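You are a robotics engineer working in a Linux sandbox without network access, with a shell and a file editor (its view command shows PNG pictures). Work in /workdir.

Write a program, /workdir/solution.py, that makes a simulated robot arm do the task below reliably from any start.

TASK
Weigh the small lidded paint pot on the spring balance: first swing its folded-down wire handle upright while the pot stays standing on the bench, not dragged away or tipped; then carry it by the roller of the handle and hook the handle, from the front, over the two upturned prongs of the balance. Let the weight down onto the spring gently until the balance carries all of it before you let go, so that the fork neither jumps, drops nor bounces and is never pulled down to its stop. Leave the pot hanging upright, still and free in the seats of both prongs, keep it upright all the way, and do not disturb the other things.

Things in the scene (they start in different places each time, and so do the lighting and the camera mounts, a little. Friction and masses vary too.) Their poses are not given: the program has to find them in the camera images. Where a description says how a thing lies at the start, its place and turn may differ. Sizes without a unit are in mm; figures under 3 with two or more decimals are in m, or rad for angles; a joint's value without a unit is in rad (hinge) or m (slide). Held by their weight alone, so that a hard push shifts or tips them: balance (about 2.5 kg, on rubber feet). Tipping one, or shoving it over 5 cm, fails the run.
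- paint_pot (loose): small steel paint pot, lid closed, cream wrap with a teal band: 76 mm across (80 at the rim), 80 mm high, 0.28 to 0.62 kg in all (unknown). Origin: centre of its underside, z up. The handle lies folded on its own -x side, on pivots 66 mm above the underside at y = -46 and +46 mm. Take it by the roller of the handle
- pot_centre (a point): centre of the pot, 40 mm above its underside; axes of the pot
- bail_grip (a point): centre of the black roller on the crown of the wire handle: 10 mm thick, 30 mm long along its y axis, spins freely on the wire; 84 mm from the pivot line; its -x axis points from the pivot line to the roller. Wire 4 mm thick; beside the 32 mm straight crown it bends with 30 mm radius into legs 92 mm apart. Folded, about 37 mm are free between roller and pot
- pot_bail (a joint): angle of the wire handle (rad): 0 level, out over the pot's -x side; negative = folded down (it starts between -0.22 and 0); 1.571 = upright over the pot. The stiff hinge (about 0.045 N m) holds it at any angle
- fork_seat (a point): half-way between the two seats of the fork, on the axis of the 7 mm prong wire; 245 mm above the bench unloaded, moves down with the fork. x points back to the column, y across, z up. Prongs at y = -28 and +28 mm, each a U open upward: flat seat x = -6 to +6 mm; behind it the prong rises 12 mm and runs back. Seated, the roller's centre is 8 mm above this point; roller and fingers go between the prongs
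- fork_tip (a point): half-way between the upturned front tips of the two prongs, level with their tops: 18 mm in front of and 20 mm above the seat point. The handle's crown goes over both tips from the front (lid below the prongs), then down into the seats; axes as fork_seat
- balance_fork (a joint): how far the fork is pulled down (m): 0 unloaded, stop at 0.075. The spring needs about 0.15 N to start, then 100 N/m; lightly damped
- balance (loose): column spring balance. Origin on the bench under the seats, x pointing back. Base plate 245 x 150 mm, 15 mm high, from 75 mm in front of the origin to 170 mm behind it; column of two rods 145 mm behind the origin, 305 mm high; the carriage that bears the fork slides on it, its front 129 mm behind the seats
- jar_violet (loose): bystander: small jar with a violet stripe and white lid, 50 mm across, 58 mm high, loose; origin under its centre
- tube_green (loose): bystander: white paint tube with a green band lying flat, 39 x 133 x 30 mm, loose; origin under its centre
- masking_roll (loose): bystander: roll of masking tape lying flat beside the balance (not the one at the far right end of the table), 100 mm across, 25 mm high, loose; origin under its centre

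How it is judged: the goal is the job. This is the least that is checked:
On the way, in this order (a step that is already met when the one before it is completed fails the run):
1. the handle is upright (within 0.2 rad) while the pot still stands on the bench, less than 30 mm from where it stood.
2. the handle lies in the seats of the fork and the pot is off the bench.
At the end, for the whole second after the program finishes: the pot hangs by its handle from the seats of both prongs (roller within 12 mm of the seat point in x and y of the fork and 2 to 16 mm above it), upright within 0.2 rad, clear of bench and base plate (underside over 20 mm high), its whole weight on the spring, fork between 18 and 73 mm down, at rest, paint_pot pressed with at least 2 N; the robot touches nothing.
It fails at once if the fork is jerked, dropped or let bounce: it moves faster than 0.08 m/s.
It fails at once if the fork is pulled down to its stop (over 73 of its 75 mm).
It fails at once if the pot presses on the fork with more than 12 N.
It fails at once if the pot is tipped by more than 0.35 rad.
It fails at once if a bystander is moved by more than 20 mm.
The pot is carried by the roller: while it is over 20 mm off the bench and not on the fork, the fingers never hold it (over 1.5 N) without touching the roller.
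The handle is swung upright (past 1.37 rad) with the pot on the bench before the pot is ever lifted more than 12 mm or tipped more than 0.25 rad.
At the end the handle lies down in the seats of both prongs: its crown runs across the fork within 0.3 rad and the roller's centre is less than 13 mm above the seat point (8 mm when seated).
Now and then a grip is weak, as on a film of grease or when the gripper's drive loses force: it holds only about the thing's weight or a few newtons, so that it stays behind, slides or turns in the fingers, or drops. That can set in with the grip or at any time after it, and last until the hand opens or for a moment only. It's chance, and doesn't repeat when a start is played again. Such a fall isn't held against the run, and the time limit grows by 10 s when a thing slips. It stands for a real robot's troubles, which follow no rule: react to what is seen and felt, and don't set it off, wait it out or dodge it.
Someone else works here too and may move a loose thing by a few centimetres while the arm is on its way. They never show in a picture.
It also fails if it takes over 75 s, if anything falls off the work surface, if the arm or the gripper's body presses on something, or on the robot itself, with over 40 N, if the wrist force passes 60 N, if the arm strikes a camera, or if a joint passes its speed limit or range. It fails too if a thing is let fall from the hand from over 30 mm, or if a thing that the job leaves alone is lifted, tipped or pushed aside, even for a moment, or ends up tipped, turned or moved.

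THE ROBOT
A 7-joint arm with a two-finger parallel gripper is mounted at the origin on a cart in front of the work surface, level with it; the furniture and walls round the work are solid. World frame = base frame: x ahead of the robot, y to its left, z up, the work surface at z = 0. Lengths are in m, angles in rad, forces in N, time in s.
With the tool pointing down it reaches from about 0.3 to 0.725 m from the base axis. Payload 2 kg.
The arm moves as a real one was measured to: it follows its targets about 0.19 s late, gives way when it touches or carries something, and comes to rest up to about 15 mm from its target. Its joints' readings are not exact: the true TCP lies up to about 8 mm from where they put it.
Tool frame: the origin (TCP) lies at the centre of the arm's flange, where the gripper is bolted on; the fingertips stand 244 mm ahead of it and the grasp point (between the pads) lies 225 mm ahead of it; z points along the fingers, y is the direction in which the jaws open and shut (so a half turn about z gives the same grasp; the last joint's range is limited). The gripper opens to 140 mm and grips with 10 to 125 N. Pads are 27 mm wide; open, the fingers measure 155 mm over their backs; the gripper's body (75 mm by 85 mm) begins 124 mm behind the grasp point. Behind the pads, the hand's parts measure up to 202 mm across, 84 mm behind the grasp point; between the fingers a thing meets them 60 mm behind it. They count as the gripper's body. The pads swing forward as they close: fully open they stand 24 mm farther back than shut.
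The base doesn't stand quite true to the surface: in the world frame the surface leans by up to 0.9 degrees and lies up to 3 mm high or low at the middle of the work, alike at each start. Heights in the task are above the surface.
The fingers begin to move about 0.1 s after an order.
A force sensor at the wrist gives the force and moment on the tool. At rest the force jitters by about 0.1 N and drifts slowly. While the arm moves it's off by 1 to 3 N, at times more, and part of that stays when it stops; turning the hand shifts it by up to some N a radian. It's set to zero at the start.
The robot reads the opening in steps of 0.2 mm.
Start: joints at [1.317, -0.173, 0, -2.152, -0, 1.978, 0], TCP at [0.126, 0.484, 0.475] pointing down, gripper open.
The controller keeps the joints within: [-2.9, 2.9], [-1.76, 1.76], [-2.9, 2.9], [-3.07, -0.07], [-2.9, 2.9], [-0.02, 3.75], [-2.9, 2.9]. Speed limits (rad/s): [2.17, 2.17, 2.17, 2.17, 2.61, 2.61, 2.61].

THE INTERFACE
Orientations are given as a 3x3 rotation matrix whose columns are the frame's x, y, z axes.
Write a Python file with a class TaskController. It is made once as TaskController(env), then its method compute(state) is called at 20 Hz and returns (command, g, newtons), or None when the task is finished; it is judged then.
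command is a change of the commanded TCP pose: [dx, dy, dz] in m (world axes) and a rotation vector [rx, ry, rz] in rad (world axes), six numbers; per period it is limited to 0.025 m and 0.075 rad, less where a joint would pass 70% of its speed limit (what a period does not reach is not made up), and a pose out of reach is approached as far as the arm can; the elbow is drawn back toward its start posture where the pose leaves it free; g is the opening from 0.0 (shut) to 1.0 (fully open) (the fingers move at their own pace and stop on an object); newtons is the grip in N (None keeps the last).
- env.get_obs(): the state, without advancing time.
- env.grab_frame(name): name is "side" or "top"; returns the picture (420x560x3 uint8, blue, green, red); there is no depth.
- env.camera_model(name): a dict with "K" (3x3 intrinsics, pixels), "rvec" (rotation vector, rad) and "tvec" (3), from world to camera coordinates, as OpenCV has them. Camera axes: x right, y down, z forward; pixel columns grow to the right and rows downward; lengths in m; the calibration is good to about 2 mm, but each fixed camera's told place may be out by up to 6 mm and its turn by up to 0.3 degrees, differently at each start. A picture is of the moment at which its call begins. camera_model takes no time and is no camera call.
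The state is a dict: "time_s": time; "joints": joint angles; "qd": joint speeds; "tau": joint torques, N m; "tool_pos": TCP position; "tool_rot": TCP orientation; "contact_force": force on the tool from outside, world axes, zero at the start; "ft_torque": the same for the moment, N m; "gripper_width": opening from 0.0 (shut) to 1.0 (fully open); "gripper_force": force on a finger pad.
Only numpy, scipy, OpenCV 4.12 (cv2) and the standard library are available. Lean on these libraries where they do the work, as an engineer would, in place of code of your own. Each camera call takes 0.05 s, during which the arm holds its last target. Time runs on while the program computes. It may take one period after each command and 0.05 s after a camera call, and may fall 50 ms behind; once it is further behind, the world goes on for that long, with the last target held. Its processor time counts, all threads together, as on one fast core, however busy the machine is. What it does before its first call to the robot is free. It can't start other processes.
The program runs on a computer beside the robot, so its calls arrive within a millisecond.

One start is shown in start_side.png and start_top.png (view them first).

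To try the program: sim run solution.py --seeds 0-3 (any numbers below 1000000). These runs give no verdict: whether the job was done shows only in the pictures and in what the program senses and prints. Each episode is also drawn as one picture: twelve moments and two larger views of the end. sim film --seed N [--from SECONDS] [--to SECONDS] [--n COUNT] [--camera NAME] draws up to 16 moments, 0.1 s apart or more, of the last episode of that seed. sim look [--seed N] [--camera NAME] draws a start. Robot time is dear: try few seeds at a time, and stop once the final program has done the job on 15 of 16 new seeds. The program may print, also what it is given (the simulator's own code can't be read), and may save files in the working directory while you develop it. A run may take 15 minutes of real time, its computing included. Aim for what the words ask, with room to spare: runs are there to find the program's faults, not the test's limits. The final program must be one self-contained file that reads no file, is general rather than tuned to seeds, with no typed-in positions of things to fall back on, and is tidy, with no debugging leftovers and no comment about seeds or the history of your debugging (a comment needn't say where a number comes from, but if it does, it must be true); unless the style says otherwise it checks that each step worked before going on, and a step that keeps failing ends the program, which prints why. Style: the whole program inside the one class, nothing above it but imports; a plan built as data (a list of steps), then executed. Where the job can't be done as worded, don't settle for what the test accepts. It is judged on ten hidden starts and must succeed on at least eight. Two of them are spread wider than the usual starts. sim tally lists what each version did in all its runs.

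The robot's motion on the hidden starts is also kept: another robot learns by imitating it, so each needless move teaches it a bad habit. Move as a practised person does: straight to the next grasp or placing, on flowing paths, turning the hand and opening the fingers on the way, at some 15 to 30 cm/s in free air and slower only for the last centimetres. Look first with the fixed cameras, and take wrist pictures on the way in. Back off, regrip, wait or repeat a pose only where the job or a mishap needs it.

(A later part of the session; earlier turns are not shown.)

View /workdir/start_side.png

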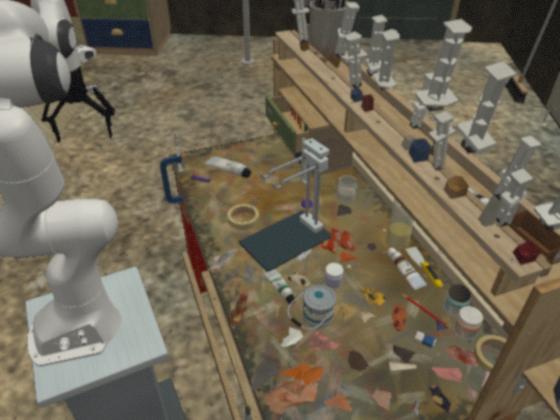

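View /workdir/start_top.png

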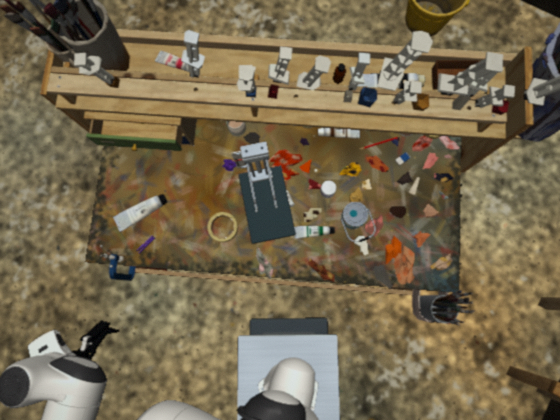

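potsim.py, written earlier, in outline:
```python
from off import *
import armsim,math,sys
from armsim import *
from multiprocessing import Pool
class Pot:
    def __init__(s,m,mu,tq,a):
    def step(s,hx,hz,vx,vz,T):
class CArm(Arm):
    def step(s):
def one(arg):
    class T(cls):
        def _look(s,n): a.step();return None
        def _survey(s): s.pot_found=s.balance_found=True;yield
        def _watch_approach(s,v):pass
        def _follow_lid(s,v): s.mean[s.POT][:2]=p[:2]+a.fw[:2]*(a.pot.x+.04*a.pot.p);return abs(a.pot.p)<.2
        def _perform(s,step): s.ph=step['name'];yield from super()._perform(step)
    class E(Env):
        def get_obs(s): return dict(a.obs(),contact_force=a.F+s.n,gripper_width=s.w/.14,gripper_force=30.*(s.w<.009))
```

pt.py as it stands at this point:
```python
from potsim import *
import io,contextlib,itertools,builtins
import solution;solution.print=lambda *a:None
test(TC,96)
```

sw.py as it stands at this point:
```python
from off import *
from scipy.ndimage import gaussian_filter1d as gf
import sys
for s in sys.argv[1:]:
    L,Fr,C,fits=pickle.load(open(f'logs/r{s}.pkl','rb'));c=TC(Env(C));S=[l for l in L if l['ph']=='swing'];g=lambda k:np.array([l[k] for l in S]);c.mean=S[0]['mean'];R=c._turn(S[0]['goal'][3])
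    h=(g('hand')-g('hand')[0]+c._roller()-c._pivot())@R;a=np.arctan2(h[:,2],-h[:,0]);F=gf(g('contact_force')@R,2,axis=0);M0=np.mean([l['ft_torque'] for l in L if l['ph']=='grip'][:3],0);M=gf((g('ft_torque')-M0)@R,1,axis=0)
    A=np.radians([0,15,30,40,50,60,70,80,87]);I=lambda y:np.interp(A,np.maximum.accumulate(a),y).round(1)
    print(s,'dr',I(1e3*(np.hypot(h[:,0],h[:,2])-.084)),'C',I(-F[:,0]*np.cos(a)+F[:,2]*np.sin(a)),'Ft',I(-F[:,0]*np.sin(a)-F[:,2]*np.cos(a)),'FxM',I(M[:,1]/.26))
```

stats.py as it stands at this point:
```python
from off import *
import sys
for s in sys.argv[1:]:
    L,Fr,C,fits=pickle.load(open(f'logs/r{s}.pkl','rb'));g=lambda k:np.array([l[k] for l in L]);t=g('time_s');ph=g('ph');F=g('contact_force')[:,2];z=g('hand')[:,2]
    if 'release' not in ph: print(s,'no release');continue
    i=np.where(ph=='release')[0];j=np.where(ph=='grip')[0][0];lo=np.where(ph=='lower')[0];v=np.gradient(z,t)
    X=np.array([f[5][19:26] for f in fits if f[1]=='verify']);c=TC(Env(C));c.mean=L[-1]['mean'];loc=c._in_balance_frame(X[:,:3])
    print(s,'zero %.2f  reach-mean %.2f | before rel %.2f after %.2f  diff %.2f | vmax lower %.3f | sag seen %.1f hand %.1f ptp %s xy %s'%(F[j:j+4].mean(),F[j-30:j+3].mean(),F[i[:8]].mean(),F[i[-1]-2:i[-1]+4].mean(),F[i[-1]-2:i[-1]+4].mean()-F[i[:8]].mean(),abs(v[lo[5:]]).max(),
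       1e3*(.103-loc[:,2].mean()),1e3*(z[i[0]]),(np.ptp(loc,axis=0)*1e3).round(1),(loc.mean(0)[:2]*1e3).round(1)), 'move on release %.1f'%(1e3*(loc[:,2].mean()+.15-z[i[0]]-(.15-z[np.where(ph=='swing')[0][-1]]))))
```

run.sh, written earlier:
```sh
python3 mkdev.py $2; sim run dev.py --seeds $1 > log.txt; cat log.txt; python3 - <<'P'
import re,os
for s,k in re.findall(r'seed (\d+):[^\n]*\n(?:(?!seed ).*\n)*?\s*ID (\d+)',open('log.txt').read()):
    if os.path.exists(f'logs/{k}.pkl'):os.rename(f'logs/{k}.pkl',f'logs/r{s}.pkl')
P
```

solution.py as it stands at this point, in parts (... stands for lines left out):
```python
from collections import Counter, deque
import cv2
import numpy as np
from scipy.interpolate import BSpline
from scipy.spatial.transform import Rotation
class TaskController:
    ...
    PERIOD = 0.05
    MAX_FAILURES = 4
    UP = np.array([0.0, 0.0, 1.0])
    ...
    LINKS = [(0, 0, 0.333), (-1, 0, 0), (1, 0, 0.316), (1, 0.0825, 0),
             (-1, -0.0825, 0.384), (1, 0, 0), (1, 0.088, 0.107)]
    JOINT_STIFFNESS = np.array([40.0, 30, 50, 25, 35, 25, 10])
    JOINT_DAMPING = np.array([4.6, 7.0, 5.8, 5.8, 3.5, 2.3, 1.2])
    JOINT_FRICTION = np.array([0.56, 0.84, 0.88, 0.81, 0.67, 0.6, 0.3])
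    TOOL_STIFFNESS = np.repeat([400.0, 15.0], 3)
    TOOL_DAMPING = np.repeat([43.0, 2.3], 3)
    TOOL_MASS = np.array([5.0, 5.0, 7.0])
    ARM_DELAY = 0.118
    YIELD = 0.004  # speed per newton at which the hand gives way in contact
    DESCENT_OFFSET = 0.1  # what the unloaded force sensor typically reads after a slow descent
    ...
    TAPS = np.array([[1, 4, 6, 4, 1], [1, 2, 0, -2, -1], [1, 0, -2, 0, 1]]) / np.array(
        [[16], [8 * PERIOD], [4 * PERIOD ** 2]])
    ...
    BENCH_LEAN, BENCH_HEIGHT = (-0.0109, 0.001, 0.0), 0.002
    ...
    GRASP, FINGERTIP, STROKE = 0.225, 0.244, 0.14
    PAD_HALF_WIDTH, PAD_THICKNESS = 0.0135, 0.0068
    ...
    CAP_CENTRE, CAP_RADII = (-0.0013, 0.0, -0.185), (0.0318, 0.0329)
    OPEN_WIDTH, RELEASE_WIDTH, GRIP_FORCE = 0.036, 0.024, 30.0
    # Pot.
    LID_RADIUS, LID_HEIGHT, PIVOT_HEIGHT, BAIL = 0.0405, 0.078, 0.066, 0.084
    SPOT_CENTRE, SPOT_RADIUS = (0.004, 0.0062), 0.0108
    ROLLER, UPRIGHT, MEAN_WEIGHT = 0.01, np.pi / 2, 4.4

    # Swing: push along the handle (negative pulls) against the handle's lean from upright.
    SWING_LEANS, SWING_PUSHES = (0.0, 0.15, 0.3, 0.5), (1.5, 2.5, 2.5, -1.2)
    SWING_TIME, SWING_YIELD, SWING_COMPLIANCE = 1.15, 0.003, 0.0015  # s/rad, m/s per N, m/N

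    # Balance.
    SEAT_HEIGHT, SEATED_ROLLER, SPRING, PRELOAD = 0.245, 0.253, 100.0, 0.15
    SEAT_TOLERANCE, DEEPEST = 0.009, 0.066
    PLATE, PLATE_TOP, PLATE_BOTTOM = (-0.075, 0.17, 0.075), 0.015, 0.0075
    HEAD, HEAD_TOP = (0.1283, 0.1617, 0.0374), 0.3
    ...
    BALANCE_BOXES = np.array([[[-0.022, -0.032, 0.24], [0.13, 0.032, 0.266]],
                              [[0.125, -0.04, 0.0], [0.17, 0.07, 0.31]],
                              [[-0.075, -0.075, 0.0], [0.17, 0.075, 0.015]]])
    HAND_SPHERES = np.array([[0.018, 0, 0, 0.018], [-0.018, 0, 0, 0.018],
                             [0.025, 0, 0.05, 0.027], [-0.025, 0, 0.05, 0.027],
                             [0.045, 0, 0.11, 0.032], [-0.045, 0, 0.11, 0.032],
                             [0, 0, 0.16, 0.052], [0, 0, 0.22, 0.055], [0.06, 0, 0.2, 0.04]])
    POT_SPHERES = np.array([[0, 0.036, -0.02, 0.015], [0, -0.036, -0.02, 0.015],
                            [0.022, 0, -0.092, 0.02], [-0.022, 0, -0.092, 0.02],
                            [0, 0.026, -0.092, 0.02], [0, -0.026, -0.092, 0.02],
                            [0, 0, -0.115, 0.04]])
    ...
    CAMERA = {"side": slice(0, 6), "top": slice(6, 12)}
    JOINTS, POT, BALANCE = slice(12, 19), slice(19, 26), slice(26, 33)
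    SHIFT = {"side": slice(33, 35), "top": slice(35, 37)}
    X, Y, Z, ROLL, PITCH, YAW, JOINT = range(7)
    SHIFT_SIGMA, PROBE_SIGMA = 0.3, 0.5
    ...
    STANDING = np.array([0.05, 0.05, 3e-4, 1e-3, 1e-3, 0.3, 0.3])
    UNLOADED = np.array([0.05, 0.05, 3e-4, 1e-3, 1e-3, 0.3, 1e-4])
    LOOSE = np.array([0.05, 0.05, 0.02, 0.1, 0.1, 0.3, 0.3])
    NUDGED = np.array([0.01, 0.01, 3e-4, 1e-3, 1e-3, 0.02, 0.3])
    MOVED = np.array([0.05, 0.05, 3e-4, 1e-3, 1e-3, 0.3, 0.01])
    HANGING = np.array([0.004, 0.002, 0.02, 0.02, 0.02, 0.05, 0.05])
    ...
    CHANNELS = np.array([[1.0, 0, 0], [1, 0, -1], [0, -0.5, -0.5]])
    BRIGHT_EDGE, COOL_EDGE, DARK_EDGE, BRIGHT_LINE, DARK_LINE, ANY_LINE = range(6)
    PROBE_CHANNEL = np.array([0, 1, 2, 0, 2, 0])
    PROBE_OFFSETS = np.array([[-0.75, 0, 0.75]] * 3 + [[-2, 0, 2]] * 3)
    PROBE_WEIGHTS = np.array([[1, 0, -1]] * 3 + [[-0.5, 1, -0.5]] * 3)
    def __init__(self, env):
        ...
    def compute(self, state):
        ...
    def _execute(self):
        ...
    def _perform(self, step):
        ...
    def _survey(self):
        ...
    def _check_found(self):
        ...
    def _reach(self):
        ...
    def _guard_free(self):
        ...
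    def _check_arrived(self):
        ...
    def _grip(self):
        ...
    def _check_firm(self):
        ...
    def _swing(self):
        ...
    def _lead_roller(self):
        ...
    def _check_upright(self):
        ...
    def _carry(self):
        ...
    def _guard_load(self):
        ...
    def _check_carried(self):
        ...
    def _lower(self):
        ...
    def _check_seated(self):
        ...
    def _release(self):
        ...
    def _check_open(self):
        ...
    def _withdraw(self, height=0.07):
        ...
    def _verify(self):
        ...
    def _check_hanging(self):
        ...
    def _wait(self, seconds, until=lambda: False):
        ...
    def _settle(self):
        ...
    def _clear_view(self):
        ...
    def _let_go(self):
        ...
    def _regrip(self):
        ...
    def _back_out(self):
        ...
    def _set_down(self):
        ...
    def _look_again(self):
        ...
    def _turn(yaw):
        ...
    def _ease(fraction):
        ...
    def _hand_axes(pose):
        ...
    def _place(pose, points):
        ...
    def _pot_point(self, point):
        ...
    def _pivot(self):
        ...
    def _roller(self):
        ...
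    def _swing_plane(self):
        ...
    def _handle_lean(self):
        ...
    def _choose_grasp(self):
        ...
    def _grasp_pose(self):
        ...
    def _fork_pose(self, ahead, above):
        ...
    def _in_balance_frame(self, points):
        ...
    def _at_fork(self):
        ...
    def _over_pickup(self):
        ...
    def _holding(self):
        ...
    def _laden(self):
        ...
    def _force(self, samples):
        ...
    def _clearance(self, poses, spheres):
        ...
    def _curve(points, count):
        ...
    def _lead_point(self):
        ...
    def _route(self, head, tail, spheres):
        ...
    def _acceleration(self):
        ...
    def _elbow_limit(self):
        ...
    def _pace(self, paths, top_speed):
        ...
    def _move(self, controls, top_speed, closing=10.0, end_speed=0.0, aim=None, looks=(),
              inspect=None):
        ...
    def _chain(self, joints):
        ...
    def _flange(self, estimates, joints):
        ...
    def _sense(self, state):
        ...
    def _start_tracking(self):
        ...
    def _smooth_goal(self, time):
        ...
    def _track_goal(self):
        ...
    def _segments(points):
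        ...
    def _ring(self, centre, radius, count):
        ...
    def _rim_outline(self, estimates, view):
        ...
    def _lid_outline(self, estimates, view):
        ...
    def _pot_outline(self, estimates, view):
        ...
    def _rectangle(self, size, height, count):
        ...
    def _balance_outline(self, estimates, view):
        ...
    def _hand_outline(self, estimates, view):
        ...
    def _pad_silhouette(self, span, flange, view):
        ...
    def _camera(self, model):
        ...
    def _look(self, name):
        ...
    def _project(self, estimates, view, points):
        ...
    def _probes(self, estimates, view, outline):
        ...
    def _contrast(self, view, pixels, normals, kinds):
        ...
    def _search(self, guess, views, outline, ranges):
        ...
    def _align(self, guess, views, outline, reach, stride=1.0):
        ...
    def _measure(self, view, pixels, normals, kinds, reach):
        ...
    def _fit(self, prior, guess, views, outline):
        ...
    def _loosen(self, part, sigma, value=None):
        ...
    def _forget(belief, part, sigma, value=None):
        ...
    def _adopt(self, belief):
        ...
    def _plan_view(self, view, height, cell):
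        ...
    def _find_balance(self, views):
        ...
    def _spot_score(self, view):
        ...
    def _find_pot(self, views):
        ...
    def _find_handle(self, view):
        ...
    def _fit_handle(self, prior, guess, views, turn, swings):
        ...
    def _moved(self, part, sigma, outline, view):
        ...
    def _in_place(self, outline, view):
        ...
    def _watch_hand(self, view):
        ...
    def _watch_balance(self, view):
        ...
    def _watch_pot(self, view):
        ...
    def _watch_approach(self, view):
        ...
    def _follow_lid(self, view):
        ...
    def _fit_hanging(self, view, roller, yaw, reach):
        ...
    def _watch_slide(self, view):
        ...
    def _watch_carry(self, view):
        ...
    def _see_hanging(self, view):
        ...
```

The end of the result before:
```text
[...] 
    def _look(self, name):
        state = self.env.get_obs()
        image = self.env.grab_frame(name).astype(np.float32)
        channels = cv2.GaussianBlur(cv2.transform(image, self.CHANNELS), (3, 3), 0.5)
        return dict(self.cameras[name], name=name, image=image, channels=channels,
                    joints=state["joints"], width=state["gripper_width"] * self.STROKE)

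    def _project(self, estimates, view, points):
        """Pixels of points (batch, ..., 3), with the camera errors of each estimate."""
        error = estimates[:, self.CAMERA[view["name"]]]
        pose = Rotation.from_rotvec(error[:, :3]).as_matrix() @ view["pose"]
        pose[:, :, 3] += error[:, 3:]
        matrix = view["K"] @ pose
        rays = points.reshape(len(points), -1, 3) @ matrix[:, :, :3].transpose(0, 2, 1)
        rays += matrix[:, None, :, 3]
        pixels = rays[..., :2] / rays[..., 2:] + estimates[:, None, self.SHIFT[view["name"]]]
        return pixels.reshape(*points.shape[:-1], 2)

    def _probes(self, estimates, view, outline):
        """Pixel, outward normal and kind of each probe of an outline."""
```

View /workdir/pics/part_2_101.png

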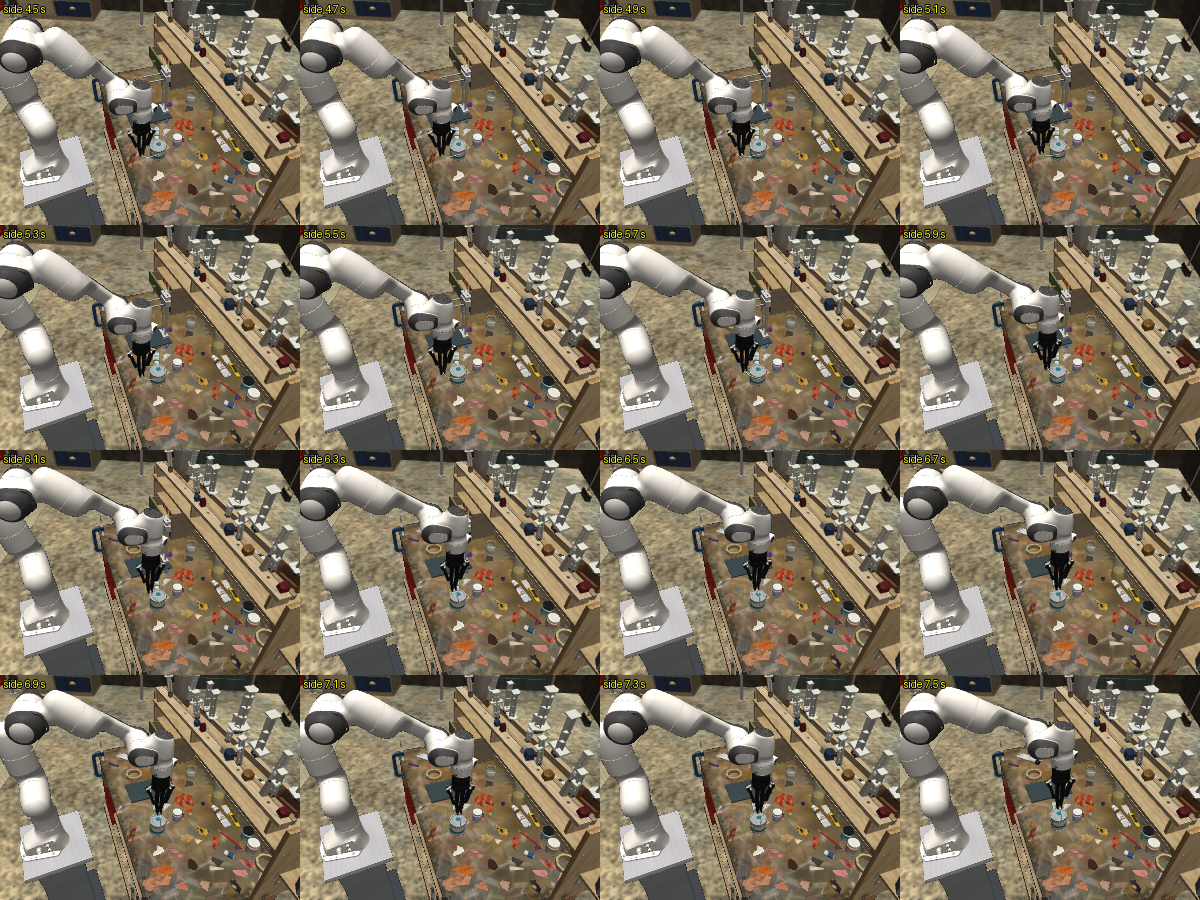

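```bash
cd /workdir && cat > pt.py <<'E'
from potsim import *
import solution;solution.print=lambda *a:None
class A(TC):pass
class B(TC):SWING_COMPLIANCE=.001
class C(TC):SWING_LEANS=(0,.12,.25,.45)
class D(TC):SWING_LEANS=(0,.12,.25,.45);SWING_COMPLIANCE=.001
class F(TC):SWING_PUSHES=(1.5,2,2,-1.2);SWING_COMPLIANCE=.0012
class G(TC):SWING_LEANS=(0,.15,.28,.48);SWING_PUSHES=(1.5,2.2,2.2,-1.1);SWING_COMPLIANCE=.0012
for c in (A,B,C,D,F,G):test(c,96)
E
time OMP_NUM_THREADS=1 python3 pt.py
```

```text
A tip pct50/90/max [0.004 0.029 0.294] n>.1 2 end tip 0.294 slide -9.2 18.7 handle -0.538 0.062 Nmin -1.0 T 2.57 3.2
B tip pct50/90/max [0.003 0.035 0.291] n>.1 2 end tip 0.291 slide -8.2 13.0 handle -0.528 0.065 Nmin -1.0 T 2.53 3.2
C tip pct50/90/max [0.004 0.045 0.288] n>.1 5 end tip 0.288 slide -9.6 12.3 handle -0.516 0.062 Nmin -1.0 T 2.56 3.2
D tip pct50/90/max [0.003 0.058 0.297] n>.1 7 end tip 0.297 slide -8.4 12.4 handle -0.515 0.064 Nmin -1.0 T 2.51 3.2
F tip pct50/90/max [0.003 0.034 0.292] n>.1 2 end tip 0.292 slide -8.6 13.0 handle -0.528 0.058 Nmin -1.0 T 2.55 3.2
G tip pct50/90/max [0.003 0.038 0.289] n>.1 3 end tip 0.289 slide -7.7 13.1 handle -0.53 0.059 Nmin -1.0 T 2.52 3.1

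real	1m0.086s
user	3m53.677s
sys	0m1.993s
```

```bash
cd /workdir && sed -i 's/SWING_COMPLIANCE = 1.15, 0.003, 0.0015/SWING_COMPLIANCE = 1.15, 0.003, 0.001/' solution.py && grep -n "SWING_COMPLIANCE =" solution.py; awk 'length>100' solution.py
python3 - <<'E'
import re
s=open('solution.py').read()
for n in sorted(set(re.findall(r'\b[A-Z][A-Z_]+\b',s))):
    if len(re.findall(r'\b'+n+r'\b',s))<2:print('const once',n)
for n in re.findall(r'def (\w+)',s):
    if len(re.findall(r'\b'+n+r'\b',s))<2:print('def once',n)
for n in set(re.findall(r'self\.(\w+)',s)):
    if len(re.findall(r'\b'+n+r'\b',s))<2:print('attr once',n)
print(re.findall(r'.*(?:seed|debug|TODO|open\().*',s))
E
sh run.sh 101 | grep -v -e drawn -e ID -e printed; python3 sw.py 101; python3 stats.py 101
```

```text
55:    SWING_TIME, SWING_YIELD, SWING_COMPLIANCE = 1.15, 0.003, 0.001  # s/rad, m/s per N, m/N
const once PITCH
const once ROLL
const once ZY
def once __init__
def once compute
['        yield from self._wait(0.5, until=lambda: self._check_open() is None)', '    def _check_open(self):']
seed 101: ran (16.1 s, 0.05 s of it while the program computed)
  peaks (forces smoothed over 0.04 s; joint_speed as a share of its limit): {'wrist_N': 4.13, 'joint_speed': 0.28}
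     0.2 survey (array([ 0.4861, -0.14  , -0.    , -0.    , -0.    , -0.1784, -0.1658]), array([ 0.5137,  0.1582, -0.0688]))
     4.0 reach 
     4.4 grip [ 0.0006  0.0009  0.     -0.    ]
     6.9 swing ('drag 0.0019', 'up -0.0006 lean 0.033')
     10.2 carry W 2.99 hold -0.0006
     12.3 lower ('W 2.83 seat 0.0016', array([-0.0003, -0.0014,  0.2297]), array([ 0.0272, -0.3717, -0.1363]))
     13.7 release 
     14.3 withdraw 
     14.8 verify [-0.3902 -0.1423  0.557 ]
    14.8 s: the pot hangs on the balance
1 run
101 dr [0.3 0.7 1.3 1.8 1.9 1.7 1.6 1.5 1.4] C [-0.6 -0.9 -1.3 -1.3 -0.4  2.2  3.6  3.   2.2] Ft [1.1 1.  1.1 0.9 0.8 0.9 0.7 0.4 0.5] FxM [-0.9 -0.6 -0.8 -0.7 -0.1  1.8  2.3  1.3  0.8]
101 zero -0.35  reach-mean 0.03 | before rel -0.12 after 0.17  diff 0.30 | vmax lower 0.037 | sag seen 29.1 hand 229.7 ptp [0.5 0.1 0.4] xy [-0.3 -0.1] move on release -5.3
```

```bash
cd /workdir && md5sum solution.py && sim run solution.py --seeds 200-207 | tee final1.txt
```

```text
d0878f910fbfcbb824fa79fddd7ad34c  solution.py
seed 200: ran (16.47 s, 0.07 s of it while the program computed)
  peaks (forces smoothed over 0.04 s; joint_speed as a share of its limit): {'wrist_N': 7.16, 'joint_speed': 0.29}
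  printed:
    15.2 s: the pot hangs on the balance
seed 201: ran (16.17 s, 0.07 s of it while the program computed)
  peaks (forces smoothed over 0.04 s; joint_speed as a share of its limit): {'wrist_N': 4.49, 'joint_speed': 0.37}
  printed:
    14.9 s: the pot hangs on the balance
seed 202: ran (16.37 s, 0.07 s of it while the program computed)
  peaks (forces smoothed over 0.04 s; joint_speed as a share of its limit): {'wrist_N': 6.6, 'joint_speed': 0.3}
  printed:
    15.1 s: the pot hangs on the balance
seed 203: ran (15.97 s, 0.07 s of it while the program computed)
  peaks (forces smoothed over 0.04 s; joint_speed as a share of its limit): {'wrist_N': 6.54, 'joint_speed': 0.29}
  printed:
    14.7 s: the pot hangs on the balance
seed 204: ran (16.22 s, 0.07 s of it while the program computed)
  peaks (forces smoothed over 0.04 s; joint_speed as a share of its limit): {'wrist_N': 6.45, 'joint_speed': 0.29}
  printed:
    14.9 s: the pot hangs on the balance
seed 205: ran (16.02 s, 0.07 s of it while the program computed)
  peaks (forces smoothed over 0.04 s; joint_speed as a share of its limit): {'wrist_N': 5.62, 'joint_speed': 0.25}
  printed:
    14.7 s: the pot hangs on the balance
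seed 206: ran (15.55 s, 0.05 s of it while the program computed)
  peaks (forces smoothed over 0.04 s; joint_speed as a share of its limit): {'wrist_N': 4.79, 'joint_speed': 0.32}
  printed:
    14.2 s: the pot hangs on the balance
seed 207: ran (16.37 s, 0.07 s of it while the program computed)
  peaks (forces smoothed over 0.04 s; joint_speed as a share of its limit): {'wrist_N': 5.62, 'joint_speed': 0.32}
  printed:
    15.1 s: the pot hangs on the balance
seed 200 drawn, picture: /workdir/pics/film_58_200.png
seed 201 drawn, picture: /workdir/pics/film_58_201.png
seed 202 drawn, picture: /workdir/pics/film_58_202.png
seed 203 drawn, picture: /workdir/pics/film_58_203.png
seed 204 drawn, picture: /workdir/pics/film_58_204.png
seed 205 drawn, picture: /workdir/pics/film_58_205.png
seed 206 drawn, picture: /workdir/pics/film_58_206.png
seed 207 drawn, picture: /workdir/pics/film_58_207.png
8 run
```

View /workdir/pics/film_58_200.png

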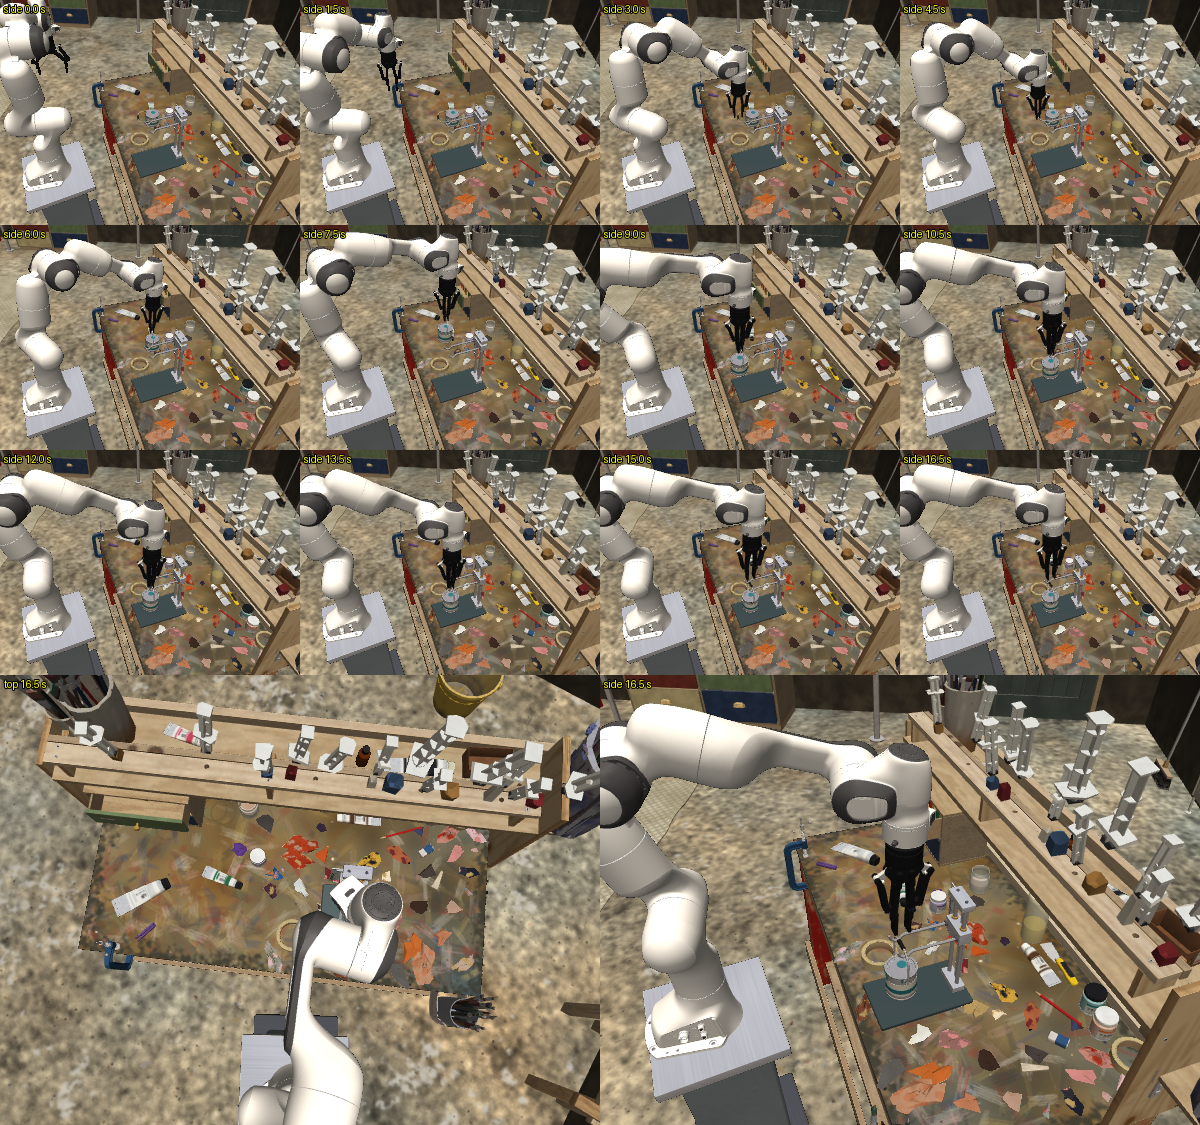

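```bash
cd /workdir && sim run solution.py --seeds 208-215 | tee final2.txt | grep -v drawn; sim tally | tail -4
python3 - <<'E'
import cv2,glob,numpy as np
T=[]
for s in range(200,216):
    f=sorted(glob.glob(f'pics/film_*_{s}.png'))[-1];im=cv2.imread(f)[675:,600:]
    # locate the teal spot of the lid
    b,g,r=[im[...,i].astype(float) for i in range(3)]
    sc=cv2.GaussianBlur(np.minimum(g,b)-r,(0,0),2);m=np.zeros_like(sc);m[130:330,220:360]=1
    y,x=np.unravel_index(np.argmax(sc*m),sc.shape)
    c=cv2.resize(im[y-65:y+45,x-40:x+70],None,fx=3.2,fy=3.2,interpolation=cv2.INTER_CUBIC)
    cv2.putText(c,str(s),(5,20),0,.7,(0,255,255),2);T.append(c)
cv2.imwrite('z.png',np.vstack([np.hstack(T[i:i+4]) for i in range(0,16,4)]))
E
```

View /workdir/z.png

```text
seed 208: ran (16.27 s, 0.07 s of it while the program computed)
  peaks (forces smoothed over 0.04 s; joint_speed as a share of its limit): {'wrist_N': 6.28, 'joint_speed': 0.28}
  printed:
    15.0 s: the pot hangs on the balance
seed 209: ran (16.12 s, 0.07 s of it while the program computed)
  peaks (forces smoothed over 0.04 s; joint_speed as a share of its limit): {'wrist_N': 4.6, 'joint_speed': 0.27}
  printed:
    14.8 s: the pot hangs on the balance
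seed 210: ran (17.22 s, 0.07 s of it while the program computed)
  peaks (forces smoothed over 0.04 s; joint_speed as a share of its limit): {'wrist_N': 4.47, 'joint_speed': 0.28}
  printed:
    15.9 s: the pot hangs on the balance
seed 211: ran (16.27 s, 0.07 s of it while the program computed)
  peaks (forces smoothed over 0.04 s; joint_speed as a share of its limit): {'wrist_N': 5.82, 'joint_speed': 0.4}
  printed:
    15.0 s: the pot hangs on the balance
seed 212: ran (17.67 s, 0.07 s of it while the program computed)
  peaks (forces smoothed over 0.04 s; joint_speed as a share of its limit): {'wrist_N': 5.38, 'joint_speed': 0.33}
  printed:
    16.4 s: the pot hangs on the balance
seed 213: ran (16.67 s, 0.07 s of it while the program computed)
  peaks (forces smoothed over 0.04 s; joint_speed as a share of its limit): {'wrist_N': 4.64, 'joint_speed': 0.3}
  printed:
    15.4 s: the pot hangs on the balance
seed 214: ran (16.12 s, 0.07 s of it while the program computed)
  peaks (forces smoothed over 0.04 s; joint_speed as a share of its limit): {'wrist_N': 6.89, 'joint_speed': 0.29}
  printed:
    14.8 s: the pot hangs on the balance
seed 215: ran (16.47 s, 0.07 s of it while the program computed)
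  peaks (forces smoothed over 0.04 s; joint_speed as a share of its limit): {'wrist_N': 5.85, 'joint_speed': 0.33}
  printed:
    15.2 s: the pot hangs on the balance
8 run
version 17, dev.py: 8 runs, on seeds 100-107; peak wrist force 7 N, highest fall 0 mm, largest shift of a thing to be left alone 0 mm
version 18, dev.py: 1 runs, on seeds 101; peak wrist force 6 N, highest fall 0 mm, largest shift of a thing to be left alone 0 mm
version 19, dev.py: 1 runs, on seeds 101; peak wrist force 4 N, highest fall 0 mm, largest shift of a thing to be left alone 0 mm
version 20, solution.py as it stands: 16 runs, on seeds 200-215; peak wrist force 7 N, highest fall 0 mm, largest shift of a thing to be left alone 0 mm
```

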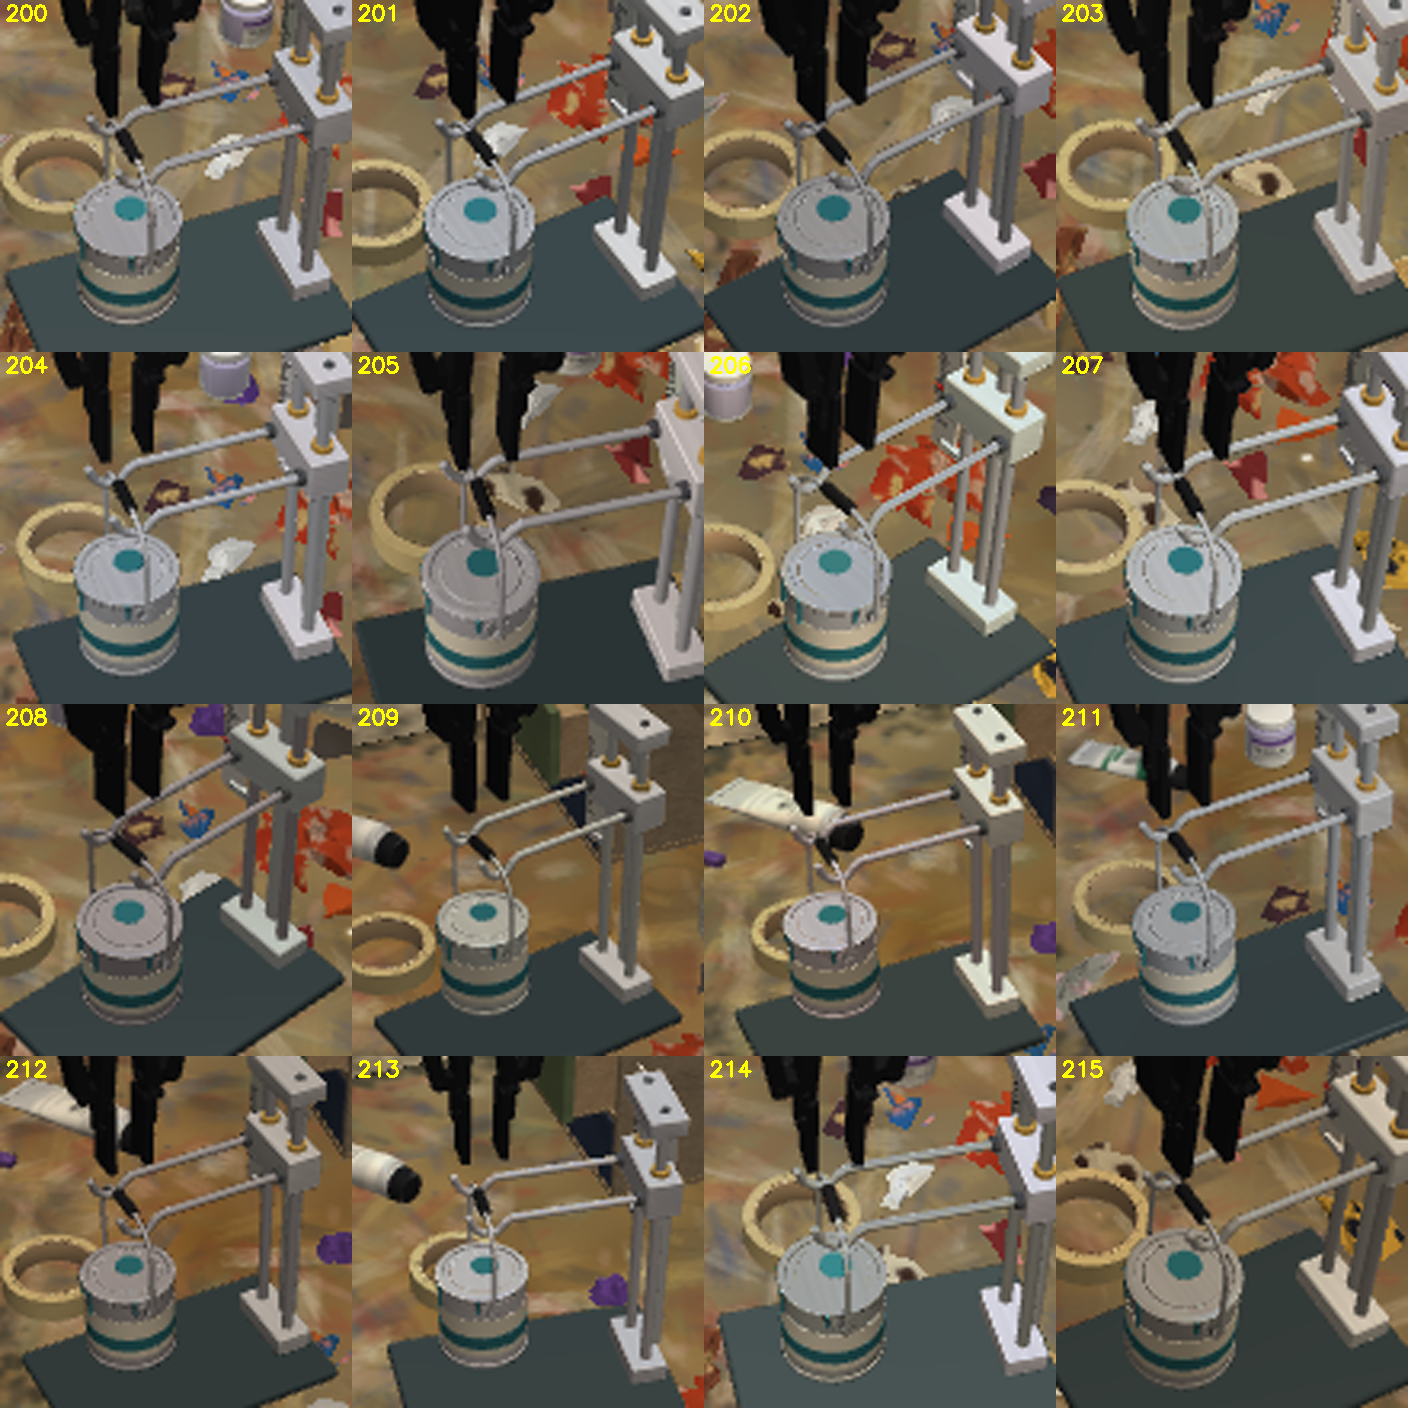

